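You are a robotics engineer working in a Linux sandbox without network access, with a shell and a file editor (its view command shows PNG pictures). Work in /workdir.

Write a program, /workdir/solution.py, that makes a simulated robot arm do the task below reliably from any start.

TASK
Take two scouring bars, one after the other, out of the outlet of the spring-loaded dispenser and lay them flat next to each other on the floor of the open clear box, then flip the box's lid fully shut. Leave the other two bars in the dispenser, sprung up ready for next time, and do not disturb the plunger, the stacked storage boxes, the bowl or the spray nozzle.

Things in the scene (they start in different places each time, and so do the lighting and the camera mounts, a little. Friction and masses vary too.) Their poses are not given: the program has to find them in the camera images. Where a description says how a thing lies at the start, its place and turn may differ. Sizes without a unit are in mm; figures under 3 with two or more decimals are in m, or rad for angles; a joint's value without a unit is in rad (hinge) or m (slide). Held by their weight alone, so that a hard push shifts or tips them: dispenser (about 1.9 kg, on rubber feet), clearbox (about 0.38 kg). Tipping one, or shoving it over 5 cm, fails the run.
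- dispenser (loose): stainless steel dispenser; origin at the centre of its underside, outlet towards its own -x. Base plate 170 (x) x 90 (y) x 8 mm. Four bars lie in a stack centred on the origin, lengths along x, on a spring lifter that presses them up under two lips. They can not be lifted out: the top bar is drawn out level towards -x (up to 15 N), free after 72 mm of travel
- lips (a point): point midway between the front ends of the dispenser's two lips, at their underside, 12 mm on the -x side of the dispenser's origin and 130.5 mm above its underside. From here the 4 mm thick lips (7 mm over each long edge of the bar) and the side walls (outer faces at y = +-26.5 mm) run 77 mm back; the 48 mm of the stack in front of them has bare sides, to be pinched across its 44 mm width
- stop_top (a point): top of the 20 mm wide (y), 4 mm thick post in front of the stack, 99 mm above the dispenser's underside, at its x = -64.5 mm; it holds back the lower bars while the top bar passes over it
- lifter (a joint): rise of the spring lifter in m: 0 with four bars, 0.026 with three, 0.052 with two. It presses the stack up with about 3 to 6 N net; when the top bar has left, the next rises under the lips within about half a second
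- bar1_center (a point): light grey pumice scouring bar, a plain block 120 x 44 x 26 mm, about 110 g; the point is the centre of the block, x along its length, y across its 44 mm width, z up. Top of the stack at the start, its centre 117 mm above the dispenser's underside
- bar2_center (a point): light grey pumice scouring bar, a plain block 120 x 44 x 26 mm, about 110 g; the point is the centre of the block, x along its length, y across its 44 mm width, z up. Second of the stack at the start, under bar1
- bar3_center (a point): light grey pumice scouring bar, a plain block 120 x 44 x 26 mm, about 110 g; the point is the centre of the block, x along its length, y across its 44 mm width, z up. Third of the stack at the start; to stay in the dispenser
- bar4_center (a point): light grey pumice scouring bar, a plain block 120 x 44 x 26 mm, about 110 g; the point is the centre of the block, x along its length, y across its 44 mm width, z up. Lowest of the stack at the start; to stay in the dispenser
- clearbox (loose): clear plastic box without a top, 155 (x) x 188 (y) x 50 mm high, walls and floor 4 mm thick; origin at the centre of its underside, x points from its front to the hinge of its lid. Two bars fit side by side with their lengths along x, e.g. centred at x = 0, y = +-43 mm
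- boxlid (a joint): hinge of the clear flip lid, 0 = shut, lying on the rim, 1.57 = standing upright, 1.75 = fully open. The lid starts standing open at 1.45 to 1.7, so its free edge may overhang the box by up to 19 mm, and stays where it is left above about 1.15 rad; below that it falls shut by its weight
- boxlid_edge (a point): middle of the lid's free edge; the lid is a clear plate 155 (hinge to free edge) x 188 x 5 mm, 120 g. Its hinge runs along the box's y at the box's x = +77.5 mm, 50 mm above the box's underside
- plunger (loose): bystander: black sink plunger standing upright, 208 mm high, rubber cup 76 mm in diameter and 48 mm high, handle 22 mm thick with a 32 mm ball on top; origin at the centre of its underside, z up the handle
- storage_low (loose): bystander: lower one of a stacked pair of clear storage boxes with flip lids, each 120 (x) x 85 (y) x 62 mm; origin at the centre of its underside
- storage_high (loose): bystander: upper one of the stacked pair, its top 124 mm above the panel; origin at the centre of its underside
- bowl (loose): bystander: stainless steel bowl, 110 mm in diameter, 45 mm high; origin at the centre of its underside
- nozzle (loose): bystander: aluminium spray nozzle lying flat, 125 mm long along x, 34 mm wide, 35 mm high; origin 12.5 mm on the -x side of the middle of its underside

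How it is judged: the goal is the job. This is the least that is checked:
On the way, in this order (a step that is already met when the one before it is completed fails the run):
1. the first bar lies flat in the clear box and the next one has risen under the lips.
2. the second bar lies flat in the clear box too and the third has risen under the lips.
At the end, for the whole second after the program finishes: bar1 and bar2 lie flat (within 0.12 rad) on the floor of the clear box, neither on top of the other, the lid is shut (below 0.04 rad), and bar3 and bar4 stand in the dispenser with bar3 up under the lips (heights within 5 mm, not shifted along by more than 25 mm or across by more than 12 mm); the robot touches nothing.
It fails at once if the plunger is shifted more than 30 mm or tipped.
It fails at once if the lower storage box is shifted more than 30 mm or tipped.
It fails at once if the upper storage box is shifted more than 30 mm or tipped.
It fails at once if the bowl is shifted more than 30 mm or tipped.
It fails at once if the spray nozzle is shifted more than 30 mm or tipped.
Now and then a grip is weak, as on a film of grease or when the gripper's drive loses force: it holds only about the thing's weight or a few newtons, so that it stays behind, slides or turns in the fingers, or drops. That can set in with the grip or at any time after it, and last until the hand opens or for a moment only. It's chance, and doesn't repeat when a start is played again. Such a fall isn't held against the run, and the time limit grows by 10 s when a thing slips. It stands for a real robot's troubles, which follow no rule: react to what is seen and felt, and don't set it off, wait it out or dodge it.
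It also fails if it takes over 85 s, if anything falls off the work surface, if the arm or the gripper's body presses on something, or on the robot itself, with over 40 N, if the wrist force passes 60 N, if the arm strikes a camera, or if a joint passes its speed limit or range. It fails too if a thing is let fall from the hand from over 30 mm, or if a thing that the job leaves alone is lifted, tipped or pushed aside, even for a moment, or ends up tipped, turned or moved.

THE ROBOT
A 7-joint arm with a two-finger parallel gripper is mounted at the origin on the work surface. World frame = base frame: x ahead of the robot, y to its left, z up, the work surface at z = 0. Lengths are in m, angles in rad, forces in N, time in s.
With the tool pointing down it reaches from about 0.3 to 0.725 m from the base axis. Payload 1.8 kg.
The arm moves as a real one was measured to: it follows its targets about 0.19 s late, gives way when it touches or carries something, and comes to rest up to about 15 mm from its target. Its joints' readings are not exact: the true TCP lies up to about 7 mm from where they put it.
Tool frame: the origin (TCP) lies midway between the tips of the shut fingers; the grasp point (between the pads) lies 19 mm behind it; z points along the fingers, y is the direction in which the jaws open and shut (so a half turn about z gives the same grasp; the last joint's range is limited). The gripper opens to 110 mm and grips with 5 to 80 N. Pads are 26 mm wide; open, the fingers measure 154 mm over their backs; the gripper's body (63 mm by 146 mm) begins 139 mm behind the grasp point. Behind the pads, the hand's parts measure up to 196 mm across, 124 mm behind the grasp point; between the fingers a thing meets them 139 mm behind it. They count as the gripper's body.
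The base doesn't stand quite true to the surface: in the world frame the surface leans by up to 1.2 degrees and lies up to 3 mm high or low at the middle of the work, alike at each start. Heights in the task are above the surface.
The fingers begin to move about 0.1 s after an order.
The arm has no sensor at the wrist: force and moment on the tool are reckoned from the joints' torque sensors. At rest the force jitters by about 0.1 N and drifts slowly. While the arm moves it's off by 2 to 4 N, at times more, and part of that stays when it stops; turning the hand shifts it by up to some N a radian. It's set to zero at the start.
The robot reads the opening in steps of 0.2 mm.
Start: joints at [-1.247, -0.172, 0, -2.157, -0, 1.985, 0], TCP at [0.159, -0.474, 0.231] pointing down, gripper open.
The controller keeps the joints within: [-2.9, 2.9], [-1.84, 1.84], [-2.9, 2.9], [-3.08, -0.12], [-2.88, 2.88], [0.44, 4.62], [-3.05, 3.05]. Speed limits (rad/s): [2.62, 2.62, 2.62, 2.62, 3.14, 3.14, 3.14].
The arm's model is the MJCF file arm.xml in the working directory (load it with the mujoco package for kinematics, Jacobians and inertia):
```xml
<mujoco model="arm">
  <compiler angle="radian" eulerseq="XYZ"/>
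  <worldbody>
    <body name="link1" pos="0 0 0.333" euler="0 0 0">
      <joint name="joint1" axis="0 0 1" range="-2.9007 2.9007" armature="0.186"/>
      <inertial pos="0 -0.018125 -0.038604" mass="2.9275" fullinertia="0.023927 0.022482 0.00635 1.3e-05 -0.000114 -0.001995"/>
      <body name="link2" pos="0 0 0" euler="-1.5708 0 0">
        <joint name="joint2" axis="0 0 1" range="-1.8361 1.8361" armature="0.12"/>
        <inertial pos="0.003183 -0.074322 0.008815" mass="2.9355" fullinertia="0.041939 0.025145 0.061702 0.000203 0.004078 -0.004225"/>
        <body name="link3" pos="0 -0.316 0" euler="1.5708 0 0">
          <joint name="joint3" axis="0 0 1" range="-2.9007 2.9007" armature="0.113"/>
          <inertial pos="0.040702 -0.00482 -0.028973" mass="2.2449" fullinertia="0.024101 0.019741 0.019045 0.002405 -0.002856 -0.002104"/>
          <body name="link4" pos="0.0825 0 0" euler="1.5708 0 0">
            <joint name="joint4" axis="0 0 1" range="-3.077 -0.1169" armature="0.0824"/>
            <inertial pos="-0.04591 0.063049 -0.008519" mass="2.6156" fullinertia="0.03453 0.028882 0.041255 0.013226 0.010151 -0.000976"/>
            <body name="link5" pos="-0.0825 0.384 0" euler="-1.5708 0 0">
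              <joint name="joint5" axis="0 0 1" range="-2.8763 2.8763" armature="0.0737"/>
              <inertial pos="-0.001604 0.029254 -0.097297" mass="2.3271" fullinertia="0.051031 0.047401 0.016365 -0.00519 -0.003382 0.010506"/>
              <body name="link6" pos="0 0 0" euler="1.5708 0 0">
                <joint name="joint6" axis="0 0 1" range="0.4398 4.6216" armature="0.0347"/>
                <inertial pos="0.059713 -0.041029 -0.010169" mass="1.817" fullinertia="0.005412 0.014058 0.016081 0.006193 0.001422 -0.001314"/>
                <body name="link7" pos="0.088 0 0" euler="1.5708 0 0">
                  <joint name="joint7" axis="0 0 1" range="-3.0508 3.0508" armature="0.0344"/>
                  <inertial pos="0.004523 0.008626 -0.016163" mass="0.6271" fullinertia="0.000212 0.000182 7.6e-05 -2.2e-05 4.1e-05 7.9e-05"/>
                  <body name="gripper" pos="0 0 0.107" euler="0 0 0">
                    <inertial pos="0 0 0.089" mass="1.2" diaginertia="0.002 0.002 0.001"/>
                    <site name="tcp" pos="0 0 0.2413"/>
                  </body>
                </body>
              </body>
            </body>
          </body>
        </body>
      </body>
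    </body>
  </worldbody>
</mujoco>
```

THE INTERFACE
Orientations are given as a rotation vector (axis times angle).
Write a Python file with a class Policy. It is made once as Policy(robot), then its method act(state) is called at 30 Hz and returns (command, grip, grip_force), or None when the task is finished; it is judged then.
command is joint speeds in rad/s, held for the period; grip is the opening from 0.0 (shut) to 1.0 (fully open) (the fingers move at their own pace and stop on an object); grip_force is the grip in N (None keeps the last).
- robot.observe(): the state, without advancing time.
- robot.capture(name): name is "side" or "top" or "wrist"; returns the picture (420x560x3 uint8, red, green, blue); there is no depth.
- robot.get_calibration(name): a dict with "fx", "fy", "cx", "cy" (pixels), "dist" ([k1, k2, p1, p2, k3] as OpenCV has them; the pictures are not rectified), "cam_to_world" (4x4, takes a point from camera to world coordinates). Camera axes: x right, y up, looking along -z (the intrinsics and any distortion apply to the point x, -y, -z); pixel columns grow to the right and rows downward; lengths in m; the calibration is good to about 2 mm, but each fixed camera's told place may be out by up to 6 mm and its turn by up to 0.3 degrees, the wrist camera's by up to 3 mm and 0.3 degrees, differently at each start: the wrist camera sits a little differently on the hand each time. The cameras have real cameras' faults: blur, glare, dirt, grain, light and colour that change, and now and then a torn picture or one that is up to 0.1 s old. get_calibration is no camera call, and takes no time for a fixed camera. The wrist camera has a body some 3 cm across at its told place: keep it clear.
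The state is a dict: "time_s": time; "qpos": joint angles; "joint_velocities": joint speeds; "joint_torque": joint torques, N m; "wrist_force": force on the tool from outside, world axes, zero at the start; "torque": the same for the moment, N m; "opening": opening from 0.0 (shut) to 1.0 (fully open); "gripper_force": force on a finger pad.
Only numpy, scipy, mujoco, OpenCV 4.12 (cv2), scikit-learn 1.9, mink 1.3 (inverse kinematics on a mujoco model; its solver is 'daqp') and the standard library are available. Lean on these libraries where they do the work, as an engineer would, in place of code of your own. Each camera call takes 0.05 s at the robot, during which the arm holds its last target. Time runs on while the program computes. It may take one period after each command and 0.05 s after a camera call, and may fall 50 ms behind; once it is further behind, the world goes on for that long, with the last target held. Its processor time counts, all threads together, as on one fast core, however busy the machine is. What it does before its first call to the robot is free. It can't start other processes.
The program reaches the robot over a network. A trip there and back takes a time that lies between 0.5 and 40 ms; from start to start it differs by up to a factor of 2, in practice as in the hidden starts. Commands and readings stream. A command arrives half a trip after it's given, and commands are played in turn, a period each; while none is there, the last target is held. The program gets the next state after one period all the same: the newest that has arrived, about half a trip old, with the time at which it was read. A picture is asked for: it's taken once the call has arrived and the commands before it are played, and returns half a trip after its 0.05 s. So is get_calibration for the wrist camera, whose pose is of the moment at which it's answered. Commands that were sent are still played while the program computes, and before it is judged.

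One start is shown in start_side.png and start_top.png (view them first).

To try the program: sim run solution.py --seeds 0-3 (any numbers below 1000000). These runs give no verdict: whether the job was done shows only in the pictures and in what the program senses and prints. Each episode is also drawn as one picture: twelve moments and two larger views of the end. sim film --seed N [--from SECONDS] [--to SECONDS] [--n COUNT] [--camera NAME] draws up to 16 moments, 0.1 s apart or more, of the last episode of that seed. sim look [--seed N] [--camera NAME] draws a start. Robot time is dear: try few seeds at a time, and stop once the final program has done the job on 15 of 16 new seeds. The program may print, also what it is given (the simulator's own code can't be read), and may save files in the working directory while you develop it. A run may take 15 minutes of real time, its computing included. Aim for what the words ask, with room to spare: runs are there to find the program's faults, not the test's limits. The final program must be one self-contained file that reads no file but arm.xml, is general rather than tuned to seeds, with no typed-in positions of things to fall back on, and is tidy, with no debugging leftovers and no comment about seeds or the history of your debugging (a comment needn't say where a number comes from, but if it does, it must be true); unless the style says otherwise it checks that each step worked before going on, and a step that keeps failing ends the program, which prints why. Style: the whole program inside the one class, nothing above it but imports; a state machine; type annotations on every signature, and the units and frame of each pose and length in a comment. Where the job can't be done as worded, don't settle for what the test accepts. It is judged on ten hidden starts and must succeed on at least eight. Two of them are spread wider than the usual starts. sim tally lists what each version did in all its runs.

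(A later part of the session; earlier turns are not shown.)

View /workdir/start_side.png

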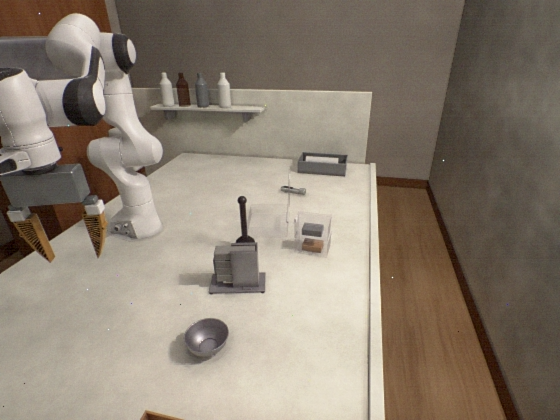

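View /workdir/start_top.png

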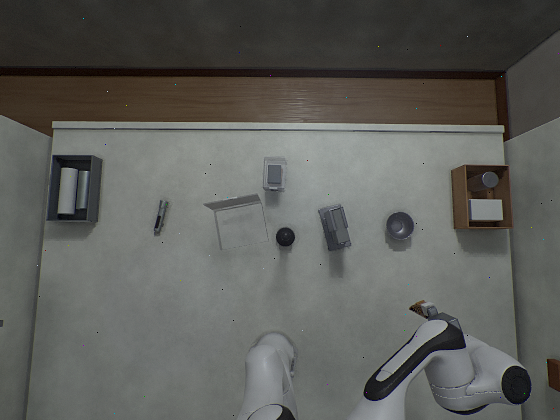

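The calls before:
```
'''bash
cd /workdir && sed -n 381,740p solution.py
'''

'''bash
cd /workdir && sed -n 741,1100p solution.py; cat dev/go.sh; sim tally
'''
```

```text
        return self.failed("the bar lay on its narrow side and was pushed", self.Stage.EXAMINE)

    def pick_up(self) -> Steps:
        grasps = self.grasps(self.fallen)
        if grasps:
            grasp, self.held = max(grasps, key=lambda pair: min(self.clearance(pair[0], 0.066), 0.008))
        if not grasps or self.clearance(grasp, 0.066) < -0.004:
            print("Giving up: the fallen bar lies where the hand has no room to take it.")
            return self.Stage.FAILED
        self.gap, self.squeeze = 0.066, self.FIRM
        above = self.compose(grasp, np.array([0, 0, 0.06, 0, 0, 0]))
        yield from self.move(self.route(above, self.CLEAR), settle=0.2)
        down = np.array([0, 0, -0.001, 0, 0, 0])  # world frame, m
        if (yield from self.touch([(grasp - 4 * down, 0.08), (grasp + 11 * down, 0.025)], 5.0)):
            yield from self.move([(self.goal - 5 * down, 0.05)], settle=0.1)  # off what the bar lies on
        else:
            self.held[2] += 0.005  # deeper than planned, unless the bar was seen too high
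        for _ in range(3):
            self.gap = 0.0
            yield from self.wait(0.6)
            there = self.holding()
            if there and self.firm():
                yield from self.move([(above, 0.1)], settle=0)
                return self.Stage.CARRY
            self.gap = 0.066
            yield from self.wait(0.4)
            if not there:
                break
        return self.failed("the fingers got no firm hold of the bar", self.Stage.EXAMINE)

    def shut(self) -> Steps:
        """Reach behind the lid, draw its edge forward until it falls, and feel that it lies on the rim."""
        edge = self.HINGE[0] - self.LID * np.cos(self.box[6])  # x in the box frame, m
        behind = max(edge + 0.055, 0.125) + 0.01 * self.failures[self.stage]  # x in the box frame, m
        lean = -0.35  # rad; keeps the wrist within reach
        self.gap = 0.0
        yield from self.move([(self.at(self.box, behind, 0, self.CLEAR, lean), 0.28),
                              (self.at(self.box, behind, 0, 0.172, lean), 0.18),
                              (self.at(self.box, 0.05, 0, 0.172, lean), 0.15),
                              (self.at(self.box, -0.005, 0, 0.155, lean), 0.1),
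                              (self.at(self.box, -0.05, 0, 0.155), 0.2)], settle=0)
        felt = yield from self.touch([(self.at(self.box, -0.05, 0, 0.07), 0.12),
                                      (self.at(self.box, -0.05, 0, 0.043), 0.025)], 5.0)
        ajar = self.relative(self.box, self.hand())[2] - 0.055  # m above the top of the shut lid
        yield from self.move([(self.at(self.box, -0.05, 0, self.CLEAR), 0.3)], settle=0)
        if not felt or ajar > 0.006:
            return self.failed("the lid isn't felt on the rim", self.Stage.SHUT)
        return self.Stage.REVIEW

    def review(self) -> Steps:
        if self.state["time_s"] > self.TIME_LIMIT - 6:
            print("No time is left to look at the dispenser again.")
            return self.Stage.DONE
        trouble = yield from self.measure_dispenser()
        if not trouble and self.drawn_out > 0.02:
            trouble = "the next bar sticks out of the dispenser"
        return self.failed(trouble, self.Stage.REVIEW) if trouble else self.Stage.DONE

    # ------------------------------------------------------------------ measuring

    def measure_box(self, spread: Sequence[float]) -> Steps:
        """Look down into the box and refine its pose, which may be off by `spread` (m, rad); returns the view."""
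        yield from self.move(self.route(self.at(self.box, -0.05, 0, self.CLEAR), self.CLEAR), settle=0.35)
        view = self.look("wrist")
        box, support = self.best([self.fit(self.box_shape, self.box, spread, [view], self.FULL) for _ in range(2)])
        if support < 0.4:  # it may have been nudged
            rough = [self.fit(self.box_shape, self.box, (0.03, 0.03, 0, 0.15, 0, 0, 0), [view], self.WIDE) for _ in range(6)]
            moved = self.fit(self.box_shape, self.best(rough)[0], spread, [view], self.FULL)
            box, support = self.best([(box, support), (moved[0], moved[1] - 0.15)])
        if support > 0.3:  # glare can wash the clear box out
            self.box = box
        return view

    def measure_dispenser(self) -> Steps:
        """Refine the dispenser's pose and its top bar's travel from close by; returns what is wrong, if anything."""
        self.gap = 0.07
        near = np.linalg.norm(self.goal[:2] - self.dispenser[:2]) < 0.13 and self.goal[2] < 0.2
        outlook = self.at(self.dispenser, -0.06, 0, 0.178)
        yield from self.move(self.route(outlook, outlook[2] if near else self.CLEAR), settle=0.45)
        view = self.look("wrist")
        rough = [self.fit(self.dispenser_shape, self.dispenser, (0.006, 0.006, 0.003, 0.03, 0, 0), [view], self.FULL)
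                 for _ in range(3)]
        pose, support = self.best([self.fit(self.lips_shape, pose, (0.002, 0.002, 0.003, 0.015, 0, 0), [view], self.FINE)
                                   for pose, _ in rough])
        if support < 0.5:
            return "the dispenser's lips can't be made out"
        view = self.rebased(view, pose)
        self.drawn_out, risen = self.travel_seen(view, np.array([0, 0, self.TOP_BAR, 0, 0, 0]), 0.0)
        stuck = np.array([(x, 0, self.TOP_BAR - 0.026, 0, 0, 0) for x in (-0.001, 0, 0.001)])  # dispenser frame, m
        self.dispenser = pose
        if self.lips_level is not None:
            self.dispenser[2] = self.lips_level - self.LIPS_TOP
        if np.tanh(self.match(self.bar_ends_shape, stuck, view, 1.5)).mean(axis=1).max() > risen + 0.2:
            return "no bar has risen under the lips"
        return None

    def travel_seen(self, view: View, seated: np.ndarray, likely: float) -> tuple[float, float]:
        """The top bar's travel (m) along -x from the pose `seated` (the view's frame), and its support."""
        travels = np.arange(-0.001, self.FREE + 0.02, 0.0005)
        matches = self.match(self.bar_ends_shape, seated - np.outer(travels, (1, 0, 0, 0, 0, 0)), view, 1.5)
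        index = (np.tanh(matches / 2).mean(axis=1) + 0.1 * (np.abs(travels - likely) < 0.004)).argmax()
        return float(travels[index]), float(np.tanh(matches[index]).mean())

    def measure_held(self, view: View) -> None:
        """See how the bar sits in the jaws: as before, slid along, or swivelled about the pinch."""
        views = [self.rebased(view, self.hand())]
        spread = (0.003, 0.0015, 0.0015, 0.02, 0.02, 0)  # m, rad
        held, support = self.fit(self.bar_shape, self.held, spread, views, self.FULL)
        if support < self.SURE:
            arm = self.SEAT[:3] - self.PINCH  # hand frame, m
            slides = itertools.product((0, 0.018), [0], (0, -0.011))  # bar frame, m
            guesses = [np.r_[self.PINCH + Rotation.from_euler("y", pitch).apply(arm + slid), held[3], pitch, 0]
                       for slid, pitch in itertools.product(slides, np.arange(-0.45, 1.85, 0.15))]
            rough = [self.fit(self.bar_shape, guess, (0.005, 0.001, 0.003, 0, 0.06, 0), views, self.WIDE[1:])
                     for guess in guesses]
            fine = [self.fit(self.bar_shape, pose, spread, views, self.FULL) for pose, _ in self.ranked(rough)[:5]]
            held, _ = self.best([(held, support + 0.1 * (support > 0.55)), *fine])
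        if abs(held[4] - self.held[4]) > 0.12:
            self.held = held
        else:  # one picture can't tell so small a turn
            self.held[0] = held[0]

    def new_patches(self, top: View) -> list[np.ndarray]:
        """Level world poses (m, rad) of the patches where the top picture has darkened, biggest first."""
        darker = cv2.GaussianBlur(self.first_top.shade - top.shade, (0, 0), 1.0)
        darker -= cv2.medianBlur(np.uint8(np.clip(darker * 100 + 128, 0, 255)), 71) / 100 - 1.28
        pixels = np.dstack(np.meshgrid(*map(np.arange, darker.shape[::-1])))
        places = self.on_level(top, pixels, 0.02)  # world frame, m
        darker[(places[..., 0] < 0.16) | (places[..., 0] > 0.8) | (np.abs(places[..., 1]) > 0.55)] = 0
        darker[np.linalg.norm(places[..., :2] - self.home[:2], axis=2) < 0.2] = 0
        for bar in self.laid:
            bar = self.compose(self.box, bar)
            darker[(np.abs((places - bar[:3]) @ self.turn_of(bar))[..., :2] < self.BAR[:2] + 0.01).all(axis=2)] = 0
        darker = ndimage.grey_opening(darker, size=4)
        labels, count = ndimage.label(darker > max(0.5 * darker.max(), 0.06))
        patches = []
        for label in np.argsort(-ndimage.sum(darker, labels, np.arange(1, count + 1)))[:2] + 1:
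            inside = labels == label
            axis = np.linalg.eigh(np.cov(places[inside][:, :2].T))[1][:, 1]
            patches.append(np.r_[places[inside].mean(axis=0), np.arctan2(axis[1], axis[0]), 0, 0])
        return patches

    def fit_fallen(self, views: Sequence[View]) -> tuple[np.ndarray, float]:
        """Try the ways in which a bar can come to rest where it is thought to be; returns a world pose and its support."""
        yaw, square = self.fallen[3], np.pi / 2  # rad
        level = [(yaw, 0, roll, 0.002, along) for roll in (0, square) for along in (0, 0, 0, -0.02, 0.02)]
        found = self.fit_rests(level, views)
        if found[1] > self.SURE + 0.03:
            return found
        others = list(itertools.product(yaw + np.arange(4) * np.pi / 4, [square], [0], [0.002], (-0.04, 0, 0.04)))
        props = ((self.box, 0.2), (self.dispenser, 0.17), (self.plunger, 0.12))  # with their reach, m
        if any(np.linalg.norm(thing[:2] - self.fallen[:2]) < reach for thing, reach in props):
            others += [(yaw, 0, 0, height, 0) for height in (0.03, 0.05, self.LIPS_TOP)]
            others += itertools.product([yaw], [0], (-0.5, 0.5), [0.002], [0])
            others += itertools.product([yaw], (-0.85, -0.45, -0.18, 0.18, 0.45, 0.85), (0, square), [0.002], [0])
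            others += itertools.product(yaw + np.arange(8) * np.pi / 4, [1.25], [0], [0.002], [0])
        return self.best([(found[0], found[1] + 0.06), self.fit_rests(others, views)])

    def fit_rests(self, rests: Sequence[Sequence[float]], views: Sequence[View]) -> tuple[np.ndarray, float]:
        """The best fit among rests, as a world pose and its support.

        A rest is a world yaw, pitch and roll (rad), the height (m) of what the bar lies on, and how far (m)
        along the dark patch it is: the patch takes in the bar's shadow.
        """

        def resting(pose: np.ndarray, height: float) -> float:
            """World z (m) of the bar's centre when its lowest corner is at that height (m)."""
            return float(self.box[2] + height + np.abs(self.turn_of(pose)[2]) @ self.BAR)

        sight = self.first_top.eye - self.fallen[:3]  # world frame, m
        rough, fine = [], []
        for *angles, height, along in rests:
            guess = np.r_[self.at(self.fallen, along, 0, 0)[:3], angles]  # world frame, m and rad
            guess[:3] += sight * (resting(guess, height) - guess[2]) / sight[2]
            leaning = 0.1 * (np.mod(angles[1:], np.pi / 2) > 0)  # rad
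            spread = np.r_[0.02, 0.02, 0.002 + 0.02 * leaning.max(), 0.3 if angles[1] > 1 else 0.2, leaning]  # m, rad
            pose, support = self.fit(self.bar_shape, guess, spread, views, self.WIDE)
            rough.append(((pose, np.minimum(spread, (0.003, 0.003, 0.002, 0.05, 0.05, 0.05)), height), support))
        for (pose, spread, height), _ in self.ranked(rough)[:4]:
            pose, support = self.fit(self.bar_shape, pose, spread, views, self.FINE)
            sunk = resting(pose, height) - pose[2]  # m
            pose[2] += max(sunk, -0.005)
            fine.append((pose, support - 10 * max(sunk - 0.007, 0)))
        return self.best(fine)

    def holding(self) -> bool:
        return 0.035 < self.state["opening"] * self.STROKE < 0.05

    def firm(self) -> bool:
        return self.state["gripper_force"] > self.FIRM / 2

    def lies_well(self, bar: np.ndarray) -> bool:
        """Whether a bar (box frame, m and rad) lies flat on the box's floor and leaves room for one still to come."""
        turn = self.turn_of(bar)
        extent = np.abs(turn[:2]) @ self.BAR  # half sizes along the box's x and y, m
        flat = abs(turn[2, 2]) > np.cos(0.16) and abs(bar[2] - self.FLOOR - self.BAR[2]) < 0.011
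        inside = (np.abs(bar[:2]) + extent < (0.079, 0.095)).all()
        return bool(flat and inside and (self.laid or abs(bar[1]) - extent[1] > 0.004))

    def count_laid(self, bar: np.ndarray) -> Stage:
        """Note a bar (box frame, m and rad) as done."""
        self.laid.append(bar)
        self.drawn_out = 0.0
        return self.Stage.SHUT if len(self.laid) == 2 else self.Stage.AIM

    # ------------------------------------------------------------------ geometry

    @staticmethod
    def turn_of(pose: np.ndarray) -> np.ndarray:
        """Rotation matrix of a pose, or one for each row of poses."""
        return Rotation.from_euler("ZYX", pose[..., 3:6]).as_matrix()

    @staticmethod
    def pose_of(place: np.ndarray, turn: np.ndarray) -> np.ndarray:
        return np.r_[place, Rotation.from_matrix(turn).as_euler("ZYX")]

    def compose(self, frame: np.ndarray, pose: np.ndarray) -> np.ndarray:
        """A pose given in `frame`, expressed in the frame in which `frame` itself is given; m and rad."""
        return self.pose_of(frame[:3] + self.turn_of(frame) @ pose[:3], self.turn_of(frame) @ self.turn_of(pose))

    def relative(self, frame: np.ndarray, pose: np.ndarray) -> np.ndarray:
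        """A world pose expressed in `frame`; m and rad."""
        return self.pose_of((pose[:3] - frame[:3]) @ self.turn_of(frame), self.turn_of(frame).T @ self.turn_of(pose))

    def at(self, thing: np.ndarray, x: float, y: float, z: float, pitch: float = 0.0) -> np.ndarray:
        """World pose of the hand at a place (m) and pitch (rad) in a thing's frame."""
        return self.compose(thing, np.array([x, y, z, 0, pitch, 0]))

    def at_outlet(self, travel: float, above: float = 0.0) -> np.ndarray:
        """World pose of the hand on the top bar at a travel (m) along the dispenser's -x, or `above` (m) it."""
        return self.at(self.dispenser, -self.SEAT[0] - travel, 0, self.TOP_BAR - self.SEAT[2] + above)

    def laying(self, slope: float, lean: float, ahead: float, above: float) -> np.ndarray:
        """World pose of the hand, pitched by `lean`, with the bar pitched by `slope` (both rad).

        The bar's far end is `ahead` of its place, and its lowest edge `above` the floor; box frame, m.
        """
        pad = np.array(list(itertools.product(np.linspace(-0.012, 0.012, 9), [0], np.arange(0.001, 0.038, 0.002))))
        touching = pad[(np.abs((pad - self.held[:3]) @ self.turn_of(self.held)) < self.BAR).all(axis=1)]
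        pivot = touching.mean(axis=0) if len(touching) else self.PINCH  # where the bar swivels; hand frame, m
        tilt = Rotation.from_euler("y", slope)
        corners = tilt.apply(self.BAR * np.array(list(itertools.product((-1, 1), repeat=3))))  # about its centre, m
        centre = np.array([self.BAR[0] - 0.001 + ahead - corners[:, 0].max(), self.spot,
                           self.FLOOR + above - corners[:, 2].min()])  # box frame, m
        to_pivot = tilt.apply((pivot - self.held[:3]) @ self.turn_of(self.held) * (1, 0, 1))  # box frame, m
        return self.at(self.box, *(centre + to_pivot - Rotation.from_euler("y", lean).apply(pivot)), lean)

    def choose_spot(self) -> float:
        """y in the box frame (m): the first bar goes away from the plunger, the second where there is most room."""
        if not self.laid:
            return -0.043 * float(np.sign(self.relative(self.box, self.plunger)[1]))
        spots = -np.sign(self.laid[0][1]) * np.arange(0.016, 0.055, 0.002)
        return max(spots, key=lambda y: self.clearance(self.at(self.box, -self.SEAT[0], y, 0.012), 0.056))

    def reachable(self, hand: np.ndarray) -> np.ndarray:
        """A hand pose (world frame, m and rad), leant so that the wrist is neither too near the base nor too far."""
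        radius = np.hypot(*hand[:2])  # m
        lean = np.arcsin((np.clip(radius, self.NEAREST, self.FARTHEST) - radius) / self.WRIST)  # rad
        turn = Rotation.from_rotvec(lean * np.array([-hand[1], hand[0], 0]) / radius).as_matrix() @ self.turn_of(hand)
        return self.pose_of(hand[:3], turn)

    def grasps(self, bar: np.ndarray) -> list[tuple[np.ndarray, np.ndarray]]:
        """Ways to pinch a bar (world frame) across its width near an end, best first.

        Each is the hand's world pose and the bar's pose in the hand frame; m and rad.
        """
        length, width, _ = self.turn_of(bar).T
        ways = []
        for side, end, reach in itertools.product((1, -1), (1, -1), (self.SEAT[0], 0.045, 0.02)):
            forward, across = end * length, side * width
            arm = np.array([reach, 0, self.SEAT[2] - self.PINCH[2]])  # pinch to the bar's centre; bar frame, m
            pinch = bar[:3] - np.column_stack([forward, across, np.cross(forward, across)]) @ arm  # world frame, m
            bearing = np.arctan2(pinch[1], pinch[0])
            twist = (np.arctan2(-across[0], across[1]) - bearing + np.pi) % (2 * np.pi) - np.pi  # last joint's, rad
            upright = np.r_[pinch, bearing + twist, 0, np.arcsin(across[2])]
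            hand = self.reachable(upright)
            hand[:3] -= self.turn_of(hand) @ self.PINCH
            ahead, _, up = forward @ self.turn_of(hand)
            pitch, lean = np.arctan2(-up, ahead), np.linalg.norm(hand[4:] - upright[4:])
            if -0.4 < pitch < 1.75 and abs(twist) < 2.9 and lean < 0.4:
                held = np.r_[self.PINCH + Rotation.from_euler("y", pitch).apply(arm), 0, pitch, 0]
                awkward = abs(twist) + 12 * lean + 10 * max(-pitch, 0) + 100 * abs(reach - self.SEAT[0])
                ways.append(((hand, held), -awkward))
        return [way for way, _ in self.ranked(ways)]

    def clearance(self, hand: np.ndarray, gap: float = 0.0) -> float:
        """Least distance (m) from the hand, at a world pose and a gap (m), to the things that are known."""
        # Hand frame, m: the tapering fingers, the body and the wrist camera.
        points = [(x, side * (gap / 2 + 0.002 + 0.33 * z), z)
                  for x in (-0.013, 0, 0.013) for side in (-1, 1) for z in np.arange(0, 0.15, 0.01)]
        points += itertools.product((-0.032, 0, 0.032), np.linspace(-0.073, 0.073, 9), (0.158, 0.19))
        points += itertools.product((0.062, 0.092), (-0.038, -0.008), [0.206])
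        world = np.array(points) @ self.turn_of(hand).T + hand[:3]  # m
        lid = self.compose(self.box, np.r_[self.HINGE, 0, self.box[6] - np.pi / 2, 0])  # z along the lid
        # Each block is a world pose, and a centre and half sizes in that frame, m.
        blocks = [(self.dispenser, (0, 0, 0.067), (0.066, 0.027, 0.067)),
                  (self.dispenser, (0, 0, 0.004), (0.085, 0.045, 0.004)),
                  (self.plunger, (0, 0, 0.02), (0.036, 0.036, 0.026)),
                  (self.plunger, (0, 0, 0.104), (0.018, 0.018, 0.104)),
                  (lid, (0.003, 0, 0.078), (0.003, 0.094, 0.078))]
        blocks += [(self.box, (side * 0.0755, 0, 0.025), (0.002, 0.094, 0.025)) for side in (-1, 1)]
        blocks += [(self.box, (0, side * 0.092, 0.025), (0.0775, 0.002, 0.025)) for side in (-1, 1)]
        blocks += [(self.compose(self.box, bar), (0, 0, 0), self.BAR) for bar in self.laid]
        outside = np.vstack([np.abs((world - pose[:3]) @ self.turn_of(pose) - centre) - half
                             for pose, centre, half in blocks])
        return float((np.linalg.norm(np.maximum(outside, 0), axis=1) + np.minimum(outside.max(axis=1), 0)).min())

    # ------------------------------------------------------------------ motion

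    def hand(self) -> np.ndarray:
        """The hand's pose by the joints' readings; world frame, m and rad."""
        self.sensed.update(np.array(self.state["qpos"]))
        tcp = self.sensed.get_transform_frame_to_world("tcp", "site").as_matrix()
        return self.pose_of(tcp[:3, 3], tcp[:3, :3] @ self.TOOL_AXES)

    def follow(self, goal: np.ndarray) -> Command:
        """One period's command towards a hand pose (world frame, m and rad).

        The servo's target leads the plan by the torque that the move needs, over the servo's stiffness.
        """
        self.goal = goal
        turn = self.turn_of(goal)
        self.reach.set_target(mink.SE3.from_rotation_and_translation(mink.SO3.from_matrix(turn @ self.TOOL_AXES),
                                                                     goal[:3]))
        for _ in range(2):
            rate = mink.solve_ik(self.planned, [self.reach, self.elbow], self.PERIOD / 2, "daqp", 1e-4, limits=self.limits)
            self.planned.integrate_inplace(rate, self.PERIOD / 2)
        plan = self.plan
        plan.append(self.planned.q)
        speed = (plan[-1] - plan[-3]) / (2 * self.PERIOD)
        acceleration = np.clip((plan[-1] - 2 * plan[-2] + plan[-3]) / self.PERIOD ** 2, -6, 6)

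        model, data = self.planned.model, self.planned.data
        flange, tcp, inertial = np.zeros((6, 7)), np.zeros((6, 7)), np.zeros(7)
        mujoco.mj_jacBody(model, data, flange[:3], flange[3:], model.body("gripper").id)
        mujoco.mj_jacSite(model, data, tcp[:3], tcp[3:], model.site("tcp").id)
        mujoco.mj_crb(model, data)
        mujoco.mj_mulM(model, data, inertial, acceleration)
        spring = np.diag(self.JOINT_SPRING) + flange.T * self.FLANGE_SPRING @ flange
        damper = np.diag(self.JOINT_DAMPER) + flange.T * self.FLANGE_DAMPER @ flange

        error = plan[0] - self.state["qpos"]
        if self.wanted_force is not None:
            yielding = turn[:, 1:] @ turn[:, 1:].T
            self.trim += 2.5 * self.PERIOD * tcp[:3].T @ yielding @ (self.state["wrist_force"] - self.wanted_force)
        self.trim += 1.5 * self.PERIOD * spring @ np.clip(error, -0.01, 0.01) / (1 + np.abs(speed).max() / 0.3)
        self.friction += np.clip(np.abs(speed) / 0.03, 0, 0.5) * (np.sign(speed) * self.JOINT_FRICTION - self.friction)
        torque = damper @ speed + inertial + self.friction + self.trim
        wanted = plan[-2] + np.linalg.solve(spring, torque) + 0.4 * error
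        command = np.clip((wanted - self.target) / self.PERIOD, -1.8, 1.8)
        self.target = self.target + command * self.PERIOD
        return command, self.gap / self.STROKE, self.squeeze

    def wait(self, seconds: float) -> Steps:
        for _ in range(round(seconds / self.PERIOD)):
            yield self.follow(self.goal)

    def move(self, legs: Sequence[tuple[np.ndarray, float]], stop: Callable[[], bool] | None = None,
             settle: float = 0.3) -> Steps:
        """Go through world poses, each at its speed (m/s), rounding the corners; returns False if stopped."""
```

```text
        path = [self.goal]
        for pose, speed in legs:
            turns = np.round((np.arctan2(pose[1], pose[0]) - pose[3]) / (2 * np.pi))
            pose = pose + (0, 0, 0, 2 * np.pi * turns, 0, 0)  # the yaw that the last joint can take
            change = pose - path[-1]
            seconds = max(np.linalg.norm(change[:3]) / speed, abs(change[3]) / 1.4, np.abs(change[4:]).max() / 0.7)
            line = np.linspace(path[-1], pose, round(seconds / self.PERIOD + 0.49) + 1)
            radii = np.hypot(line[:, 0], line[:, 1])  # m
            line[:, :2] *= np.maximum(min(radii[0], radii[-1], self.NEAREST) / radii, 1)[:, None]  # skirt the base
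            path += list(line[1:])
        window = np.hanning(15)[1:-1]
        path = ndimage.convolve1d(np.pad(path, ((5, 6), (0, 0)), "edge"), window / window.sum(), 0, mode="nearest")
        for pose in [*path, *[path[-1]] * round(settle / self.PERIOD)]:
            if stop is not None and stop():
                return False
            yield self.follow(pose)
        return True

    def route(self, pose: np.ndarray, level: float, speed: float = 0.35) -> list[tuple[np.ndarray, float]]:
        """Legs to a world pose: straight up to a world z (m), across at a speed (m/s), and straight down."""
        legs = [(np.r_[self.goal[:2], level, self.goal[3:]], 0.28)] if self.goal[2] < level else []
        end = np.r_[pose[:2], max(level, pose[2]), pose[3:]]
        return legs + [(end, speed), (pose, 0.25)]

    def force_passes(self, newtons: float) -> Callable[[], bool]:
        """A test for the wrist force having changed by that much from now."""
        before = np.array(self.state["wrist_force"])
        return lambda: bool(np.linalg.norm(self.state["wrist_force"] - before) > newtons)

    def touch(self, legs: Sequence[tuple[np.ndarray, float]], newtons: float, settle: float = 0.15) -> Steps:
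        """Move down until something pushes back with that force, and rest there; returns whether it did."""
        before, trim = self.state["wrist_force"][2], self.trim.copy()
        if (yield from self.move(legs, lambda: self.state["wrist_force"][2] - before > newtons, settle)):
            return False
        self.goal, self.trim = np.r_[self.goal[:2], self.hand()[2], self.goal[3:]], trim
        return True

    # ------------------------------------------------------------------ models of the things' edges

    @staticmethod
    def rectangle(x: Sequence[float], y: Sequence[float], z: float) -> list[Any]:
        """The four edges of a level rectangle; m, in the frame of the arguments."""
        corners = [(x[0], y[0], z), (x[1], y[0], z), (x[1], y[1], z), (x[0], y[1], z)]
        return [(corners[i - 1], corners[i]) for i in range(4)]

    def block(self, x: Sequence[float], y: Sequence[float], z: Sequence[float]) -> list[Any]:
        """The twelve edges of a block; m, in the frame of the arguments."""
        uprights = [((a, b, z[0]), (a, b, z[1])) for a in x for b in y]
        return self.rectangle(x, y, z[0]) + self.rectangle(x, y, z[1]) + uprights

    def make_shape(self, edges: Sequence[Any], step: float, solids: Sequence[Any] = (),
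                   hinged: Sequence[Any] = ()) -> Shape:
        """Cut edges (the thing's frame, m) into strokes about `step` (m) long."""
        strokes, swings = [], []
        for index, (start, end) in enumerate(np.array([*edges, *hinged], float)):
            knots = np.linspace(start, end, max(1, round(np.linalg.norm(end - start) / step)) + 1)
            strokes += zip(knots[:-1], knots[1:])
            swings += [index >= len(edges)] * (len(knots) - 1)
        return self.Shape(np.array(strokes), np.array(solids, float).reshape(-1, 2, 3), np.array(swings))

    def dispenser_shapes(self) -> tuple[Shape, Shape]:
        """The lips, and the whole dispenser with its top bar; dispenser frame, m."""
        top = self.LIPS_TOP
        lips = [((x, -y, top), (x, y, top)) for x, y in ((0.0612, 0.016), (0.0652, 0.0265))]
        body = self.rectangle((-0.084, 0.084), (-0.0445, 0.0445), 0.008)
        body += [((-0.0593, -0.02, 0.13), (-0.0593, 0.02, 0.13))]
        for side in (-1, 1):
            wall = side * 0.0265
            lips += [((-0.0125, y, top), (0.0612, y, top)) for y in (side * 0.016, wall)]
            lips += [((-0.0125, side * 0.016, top), (-0.0125, wall, top))] * 3  # short, so counted thrice
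            body += [((-0.012, wall, 0.008), (0.065, wall, 0.008))]
            body += [((x, wall, 0.008), (x, wall, top)) for x in (-0.012, 0.065)]
            body += [((-0.058, side * 0.0215, 0.13), (-0.014, side * 0.0215, 0.13))]
        solids = [((-0.012, -0.0265, 0.008), (0.065, 0.0265, top)), ((-0.0593, -0.0215, 0.026), (0, 0.0215, 0.13))]
        return self.make_shape(lips, 0.012), self.make_shape(lips + body, 0.012, solids)

    def bar_shapes(self) -> tuple[Shape, Shape]:
        """A bar, and what shows of its two ends between the lips; bar frame, m."""
        half = self.BAR - (0.0008, 0.0005, 0.0005)  # its edges are rounded
        edges = self.block(*zip(-half, half))
        edges += [edge for edge in edges if edge[0][1] != edge[1][1]]  # the ends are short, so counted twice
        ends = [((x, -0.013, half[2]), (x, 0.013, half[2])) for x in (-half[0], half[0])]
        return self.make_shape(edges, 0.014, [(-half, half)]), self.make_shape(ends, 0.009)

    def clear_box_shape(self) -> Shape:
        """The clear box with its lid; box frame, m."""
        x, y = (-0.0775, 0.0775), (-0.094, 0.094)
        walls = self.block(x, y, (0.002, 0.05)) + self.rectangle((-0.0735, 0.0735), (-0.09, 0.09), 0.05)
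        return self.make_shape(walls, 0.025, hinged=self.rectangle(x, y, 0.05) + self.rectangle(x, y, 0.055))

    def round_shape(self, rings: Sequence[tuple[float, float]]) -> Shape:
        """Level circles, each a radius and a z in the thing's frame, m."""
        edges = []
        for radius, z in rings:
            turn = np.linspace(0, 2 * np.pi, round(radius / 0.0018))
            ring = np.column_stack([radius * np.cos(turn), radius * np.sin(turn), np.full_like(turn, z)])
            edges += zip(ring[:-1], ring[1:])
        return self.make_shape(edges, 0.02)

    # ------------------------------------------------------------------ vision

    def look(self, camera: str) -> View:
        """The median of three pictures, which leaves out a torn or an old one."""
        pictures = [self.robot.capture(camera).mean(axis=2, dtype=np.float32) for _ in range(3)]
        calibration = self.robot.get_calibration(camera)
        lens = np.array([[calibration["fx"], 0, calibration["cx"]],
                         [0, calibration["fy"], calibration["cy"]], [0, 0, 1]])
        picture = np.median(pictures, axis=0)
        lookup = cv2.initUndistortRectifyMap(lens, np.array(calibration["dist"]), None, lens,
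                                             picture.shape[::-1], cv2.CV_32FC1)
        shade = np.log(cv2.remap(picture, *lookup, cv2.INTER_LINEAR, borderMode=cv2.BORDER_REPLICATE) + 25)
        usable = cv2.remap(np.pad(np.ones_like(picture)[4:-4, 4:-4], 4), *lookup, cv2.INTER_NEAREST)
        to_world = np.array(calibration["cam_to_world"])  # m
        view = self.View(shade, usable, lens @ np.diag([1, -1, -1]) @ np.linalg.inv(to_world)[:3], to_world[:3, 3])
        if camera == "wrist":
            in_hand, half_gap = self.rebased(view, self.hand()), self.state["opening"] * self.STROKE / 2  # m
            for side in (-1, 1):
                finger = [(x, side * (half_gap + out), z) for x in (-0.014, 0.014)  # hand frame, m
                          for out, z in ((0, -0.002), (0.005, -0.002), (0.03, 0.05), (0.06, 0.13), (0, 0.13))]
                outline = cv2.convexHull(self.project(in_hand, np.array(finger)).astype(np.int32))
                cv2.fillConvexPoly(usable, outline, 0)
            usable[320:] = 0  # the gripper's body
        return view

    def rebased(self, view: View, frame: np.ndarray) -> View:
        """The view with its camera expressed in the frame of a pose; m and rad."""
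        turn = self.turn_of(frame)
        projection = view.projection @ np.block([[turn, frame[:3, None]], [np.zeros(3), 1]])
        return replace(view, projection=projection, eye=(view.eye - frame[:3]) @ turn)

    @staticmethod
    def project(view: View, points: np.ndarray) -> np.ndarray:
        """Pixels of points given in the view's frame, m."""
        rays = points @ view.projection[:, :3].T + view.projection[:, 3]
        return (rays[..., :2] / np.maximum(rays[..., 2:], 1e-3)).astype(np.float32)

    @staticmethod
    def on_level(view: View, pixels: np.ndarray, z: float) -> np.ndarray:
        """Where the rays of pixels meet the level at z; the view's frame, m."""
        rays = np.concatenate([pixels, np.ones_like(pixels[..., :1])], axis=-1) @ np.linalg.inv(view.projection[:, :3]).T
        return view.eye + rays * (z - view.eye[2]) / rays[..., 2:]

    @staticmethod
    def slopes(view: View, blur: float) -> tuple[np.ndarray, float]:
        """Brightness gradient at a blur (pixels) less that of soft shadows, and its size where there is only grain."""
        if blur not in view.slopes:
            band = cv2.GaussianBlur(view.shade, (0, 0), blur) - cv2.GaussianBlur(view.shade, (0, 0), 2.5 * blur)
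            slope = np.dstack([cv2.Sobel(band, -1, 1, 0), cv2.Sobel(band, -1, 0, 1)]) / 8
            grain = float(np.median(np.abs(slope[::4, ::4][view.usable[::4, ::4] > 0])))
            view.slopes[blur] = slope * view.usable[..., None], 2 * grain + 0.001 / blur
        return view.slopes[blur]

    def placed(self, shape: Shape, poses: np.ndarray) -> np.ndarray:
        """Both ends of each stroke for each pose, in the poses' frame, m."""
        strokes = np.repeat(shape.strokes[None], len(poses), axis=0)
        if shape.hinged.any():
            swing = Rotation.from_euler("y", poses[:, 6:]).as_matrix().transpose(0, 2, 1)
            strokes[:, shape.hinged] = (shape.strokes[shape.hinged] - self.HINGE) @ swing[:, None] + self.HINGE
        points = strokes.reshape(len(poses), -1, 3) @ self.turn_of(poses).transpose(0, 2, 1) + poses[:, None, :3]
        return points.reshape(strokes.shape)

    def in_sight(self, shape: Shape, pose: np.ndarray, view: View) -> Shape:
        """The shape without the strokes that its own blocks hide, or nearly hide, from the camera."""
        eye = (view.eye - pose[:3]) @ self.turn_of(pose)  # the thing's frame, m
        eyes = eye + 0.08 * np.linalg.norm(eye) * np.vstack([np.eye(3), -np.eye(3)])
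        middles = shape.strokes.mean(axis=1)
        seen = np.ones(len(middles), bool)
        for (low, high), eye in itertools.product(shape.solids, eyes):
            cuts = (np.array([low + 1e-4, high - 1e-4])[:, None] - middles) / (eye - middles + 1e-9)
            seen &= np.maximum(cuts.min(axis=0).max(axis=1), 0) > cuts.max(axis=0).min(axis=1)
        return self.Shape(shape.strokes[seen], shape.solids, shape.hinged[seen])

    def match(self, shape: Shape, poses: np.ndarray, view: View, blur: float) -> np.ndarray:
        """For each pose and stroke, the log of how much more the brightness changes across it than along it."""
        slope, grain = self.slopes(view, blur)
        ends = self.project(view, self.placed(shape, poses))
        run = ends[:, :, 1] - ends[:, :, 0]
        mean = sum(cv2.remap(slope, ends[:, :, 0] + share * run, None, cv2.INTER_LINEAR)
                   for share in (0.125, 0.375, 0.625, 0.875)) / 4
        length = np.hypot(run[..., 0], run[..., 1]) + 1e-6
        across = np.abs(mean[..., 0] * run[..., 1] - mean[..., 1] * run[..., 0]) / length
        along = np.abs(mean[..., 0] * run[..., 0] + mean[..., 1] * run[..., 1]) / length
        return np.log((across + grain) / (2 * along + grain)) * np.minimum(length / 4, 1)

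    def fit(self, shape: Shape, guess: np.ndarray, spread: Sequence[float], views: Sequence[View],
            rounds: Sequence[tuple[float, float]]) -> tuple[np.ndarray, float]:
        """The pose near `guess` (the views' frame) whose edges match the views best, and its support.

        `spread` says how far off each entry of the guess may be (m, rad). Each round tries random poses
        about the best so far, scattered so that they shift the strokes by the round's number of pixels.
        The support is 1 if every stroke that can be seen lies on a clear edge, and about 0 if none does.
        """
        axes = np.diag(spread)[np.flatnonzero(spread)]
        parts = [(self.in_sight(shape, guess, view), view) for view in views]
        nudged = np.vstack([guess, guess + axes])
        ends = np.hstack([self.project(view, self.placed(part, nudged)) for part, view in parts])
        normals = (ends[0, :, 1] - ends[0, :, 0])[:, ::-1] * (1, -1)
        normals /= np.linalg.norm(normals, axis=1, keepdims=True) + 1e-6
        shifts = ((ends[1:] - ends[0]).mean(axis=2) * normals).sum(axis=2)  # pixels per spread
        kept, evidence = np.zeros((1, len(axes))), np.zeros(1)
        for pixels, blur in rounds:
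            scatter = np.linalg.inv(shifts @ shifts.T / len(normals) / pixels ** 2 + 0.7 * np.eye(len(axes)))
            steps = self.random.multivariate_normal(np.zeros(len(axes)), scatter, 250)
            tried = np.vstack([kept, kept.mean(axis=0), kept[self.random.integers(len(kept), size=250)] + steps])
            matches = np.hstack([self.match(part, guess + tried @ axes, view, blur) for part, view in parts])
            best = np.argsort(0.005 * (tried ** 2).sum(axis=1) - matches.mean(axis=1))[:10]
            kept, evidence = tried[best], np.tanh(matches[best[0]])
        support = evidence.sum() / max(np.count_nonzero(evidence), 0.6 * len(evidence))
        return guess + kept[:3].mean(axis=0) @ axes, float(support)

    @staticmethod
    def ranked(fits: Sequence[tuple[Any, float]]) -> list[tuple[Any, float]]:
        return sorted(fits, key=lambda fit: -fit[1])

    def best(self, fits: Sequence[tuple[Any, float]]) -> tuple[Any, float]:
        return self.ranked(fits)[0]

    def plan_view(self, view: View, z: float) -> tuple[np.ndarray, np.ndarray]:
        """Cosine and sine of twice the edges' normal angle on the search grid at a world z (m); 0 where no edge is."""
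        pixels = self.project(view, np.dstack([*self.grid, np.full_like(self.grid[0], z)]))
        shade = cv2.remap(cv2.GaussianBlur(view.shade, (0, 0), 0.7), pixels, None, cv2.INTER_LINEAR,
                          borderMode=cv2.BORDER_REPLICATE)
        usable = cv2.remap(view.usable, pixels, None, cv2.INTER_NEAREST)
        square = (cv2.Sobel(shade, -1, 0, 1) + 1j * cv2.Sobel(shade, -1, 1, 0)) ** 2 * usable
        cosine, sine, power = (cv2.GaussianBlur(np.float32(part), (0, 0), 1.0)
                               for part in (square.real, square.imag, np.abs(square)))
        power += 3 * np.median(power[usable > 0]) + 3e-4
        return cosine / power, sine / power

    def find(self, shape: Shape, upright: np.ndarray, yaws: np.ndarray, spread: Sequence[float],
             views: Sequence[View]) -> tuple[list[np.ndarray], float]:
        """Search the whole reach for a thing; `upright` is its pose at the world's origin (m, rad).

        Its level edges vote for places and yaws, and the likeliest are fitted. Returns the winner's
        world pose in each view, and its mean support.
        """
        strokes = self.placed(shape, upright[None])[0]
        strokes = strokes[np.abs(strokes[:, 0, 2] - strokes[:, 1, 2]) < 1e-3]
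        middles, runs = strokes.mean(axis=1), strokes[:, 1] - strokes[:, 0]
        layers = np.round(middles[:, 2] / 0.012).astype(int)
        rim = 50  # cells
        rows, columns = np.array(self.grid[0].shape) - 2 * rim
        votes = np.zeros((len(yaws), rows, columns), np.float32)
        for view in views:
            plans = {layer: self.plan_view(view, middles[layers == layer, 2].mean()) for layer in set(layers)}
            for vote, yaw in zip(votes, yaws):
                cells = np.round(Rotation.from_euler("z", yaw).apply(middles)[:, :2] / self.CELL).astype(int) + rim
                angles = 2 * (np.arctan2(runs[:, 1], runs[:, 0]) + yaw + np.pi / 2)
                total = np.zeros((rows, columns), np.float32)
                for (row, column), angle, layer in zip(cells, angles, layers):
                    cosine, sine = (plan[row:row + rows, column:column + columns] for plan in plans[layer])
                    total += cosine * float(np.cos(angle)) + sine * float(np.sin(angle))
                vote += cv2.GaussianBlur(cv2.dilate(total, np.ones((5, 5))), (0, 0), 1.5)
        peaks, fits = votes.max(axis=0), []
        for _ in range(4):
            row, column = np.unravel_index(peaks.argmax(), peaks.shape)
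            peaks[max(row - 6, 0):row + 7, max(column - 6, 0):column + 7] = -np.inf
            guess = upright.copy()
            guess[:2] = [axis[row + rim, column + rim] for axis in self.grid]
            guess[3] = yaws[votes[:, row, column].argmax()]
            poses, supports = zip(*(self.fit(shape, guess, spread, [view], self.ROUGH) for view in views))
            fits.append((list(poses), float(np.mean(supports))))
        return self.best(fits)
#!/bin/bash
# usage: go.sh program seeds tag
cd /workdir; cat $1 dev/wrap.txt $EXTRA > dev/dbg.py
sim run dev/dbg.py --seeds $2 > dev/out_$3.txt 2>&1
awk -v t=$3 '/^seed [0-9]+:/{s=$2; gsub(":","",s)} /FILE/{system("mv " $2 " data/" t "_" s ".pkl")}' dev/out_$3.txt
grep -v -e FILE -e "^    ~" dev/out_$3.txt
versions 1-5: 22 runs
version 6, dev/dbg.py: 4 runs, on seeds 2-5; peak wrist force 8 N, highest fall 1 mm, largest shift of a thing to be left alone 0 mm
version 7, dev/dbg.py: 4 runs, on seeds 6-9; peak wrist force 8 N, highest fall 246 mm, largest shift of a thing to be left alone 0 mm
version 8, dev/dbg.py: 2 runs, on seeds 6,9; peak wrist force 18 N, highest fall 208 mm, largest shift of a thing to be left alone 0 mm
version 9, dev/dbg.py: 1 runs, on seeds 10; peak wrist force 6 N, highest fall 169 mm, largest shift of a thing to be left alone 0 mm
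version 10, dev/dbg.py: 1 runs, on seeds 6; peak wrist force 8 N, highest fall 39 mm, largest shift of a thing to be left alone 0 mm
version 11, dev/dbg.py: 2 runs, on seeds 10-11; peak wrist force 25 N, highest fall 4 mm, largest shift of a thing to be left alone 0 mm
version 12, dev/dbg.py: 2 runs, on seeds 12-13; peak wrist force 7 N, highest fall 14 mm, largest shift of a thing to be left alone 0 mm
version 13, dev/dbg.py: 1 runs, on seeds 10; peak wrist force 12 N, highest fall 206 mm, largest shift of a thing to be left alone 1 mm
version 14, dev/dbg.py: 2 runs, on seeds 14-15; peak wrist force 8 N, highest fall 5 mm, largest shift of a thing to be left alone 0 mm
version 15, dev/dbg.py: 1 runs, on seeds 16; peak wrist force 7 N, highest fall 188 mm, largest shift of a thing to be left alone 1 mm
version 16, dev/dbg.py: 2 runs, on seeds 17-18; peak wrist force 6 N, highest fall 137 mm, largest shift of a thing to be left alone 0 mm
version 17, dev/dbg.py: 4 runs, on seeds 146,152,154,168; peak wrist force 30 N, highest fall 128 mm, largest shift of a thing to be left alone 0 mm
The program as it stands hasn't run.
```

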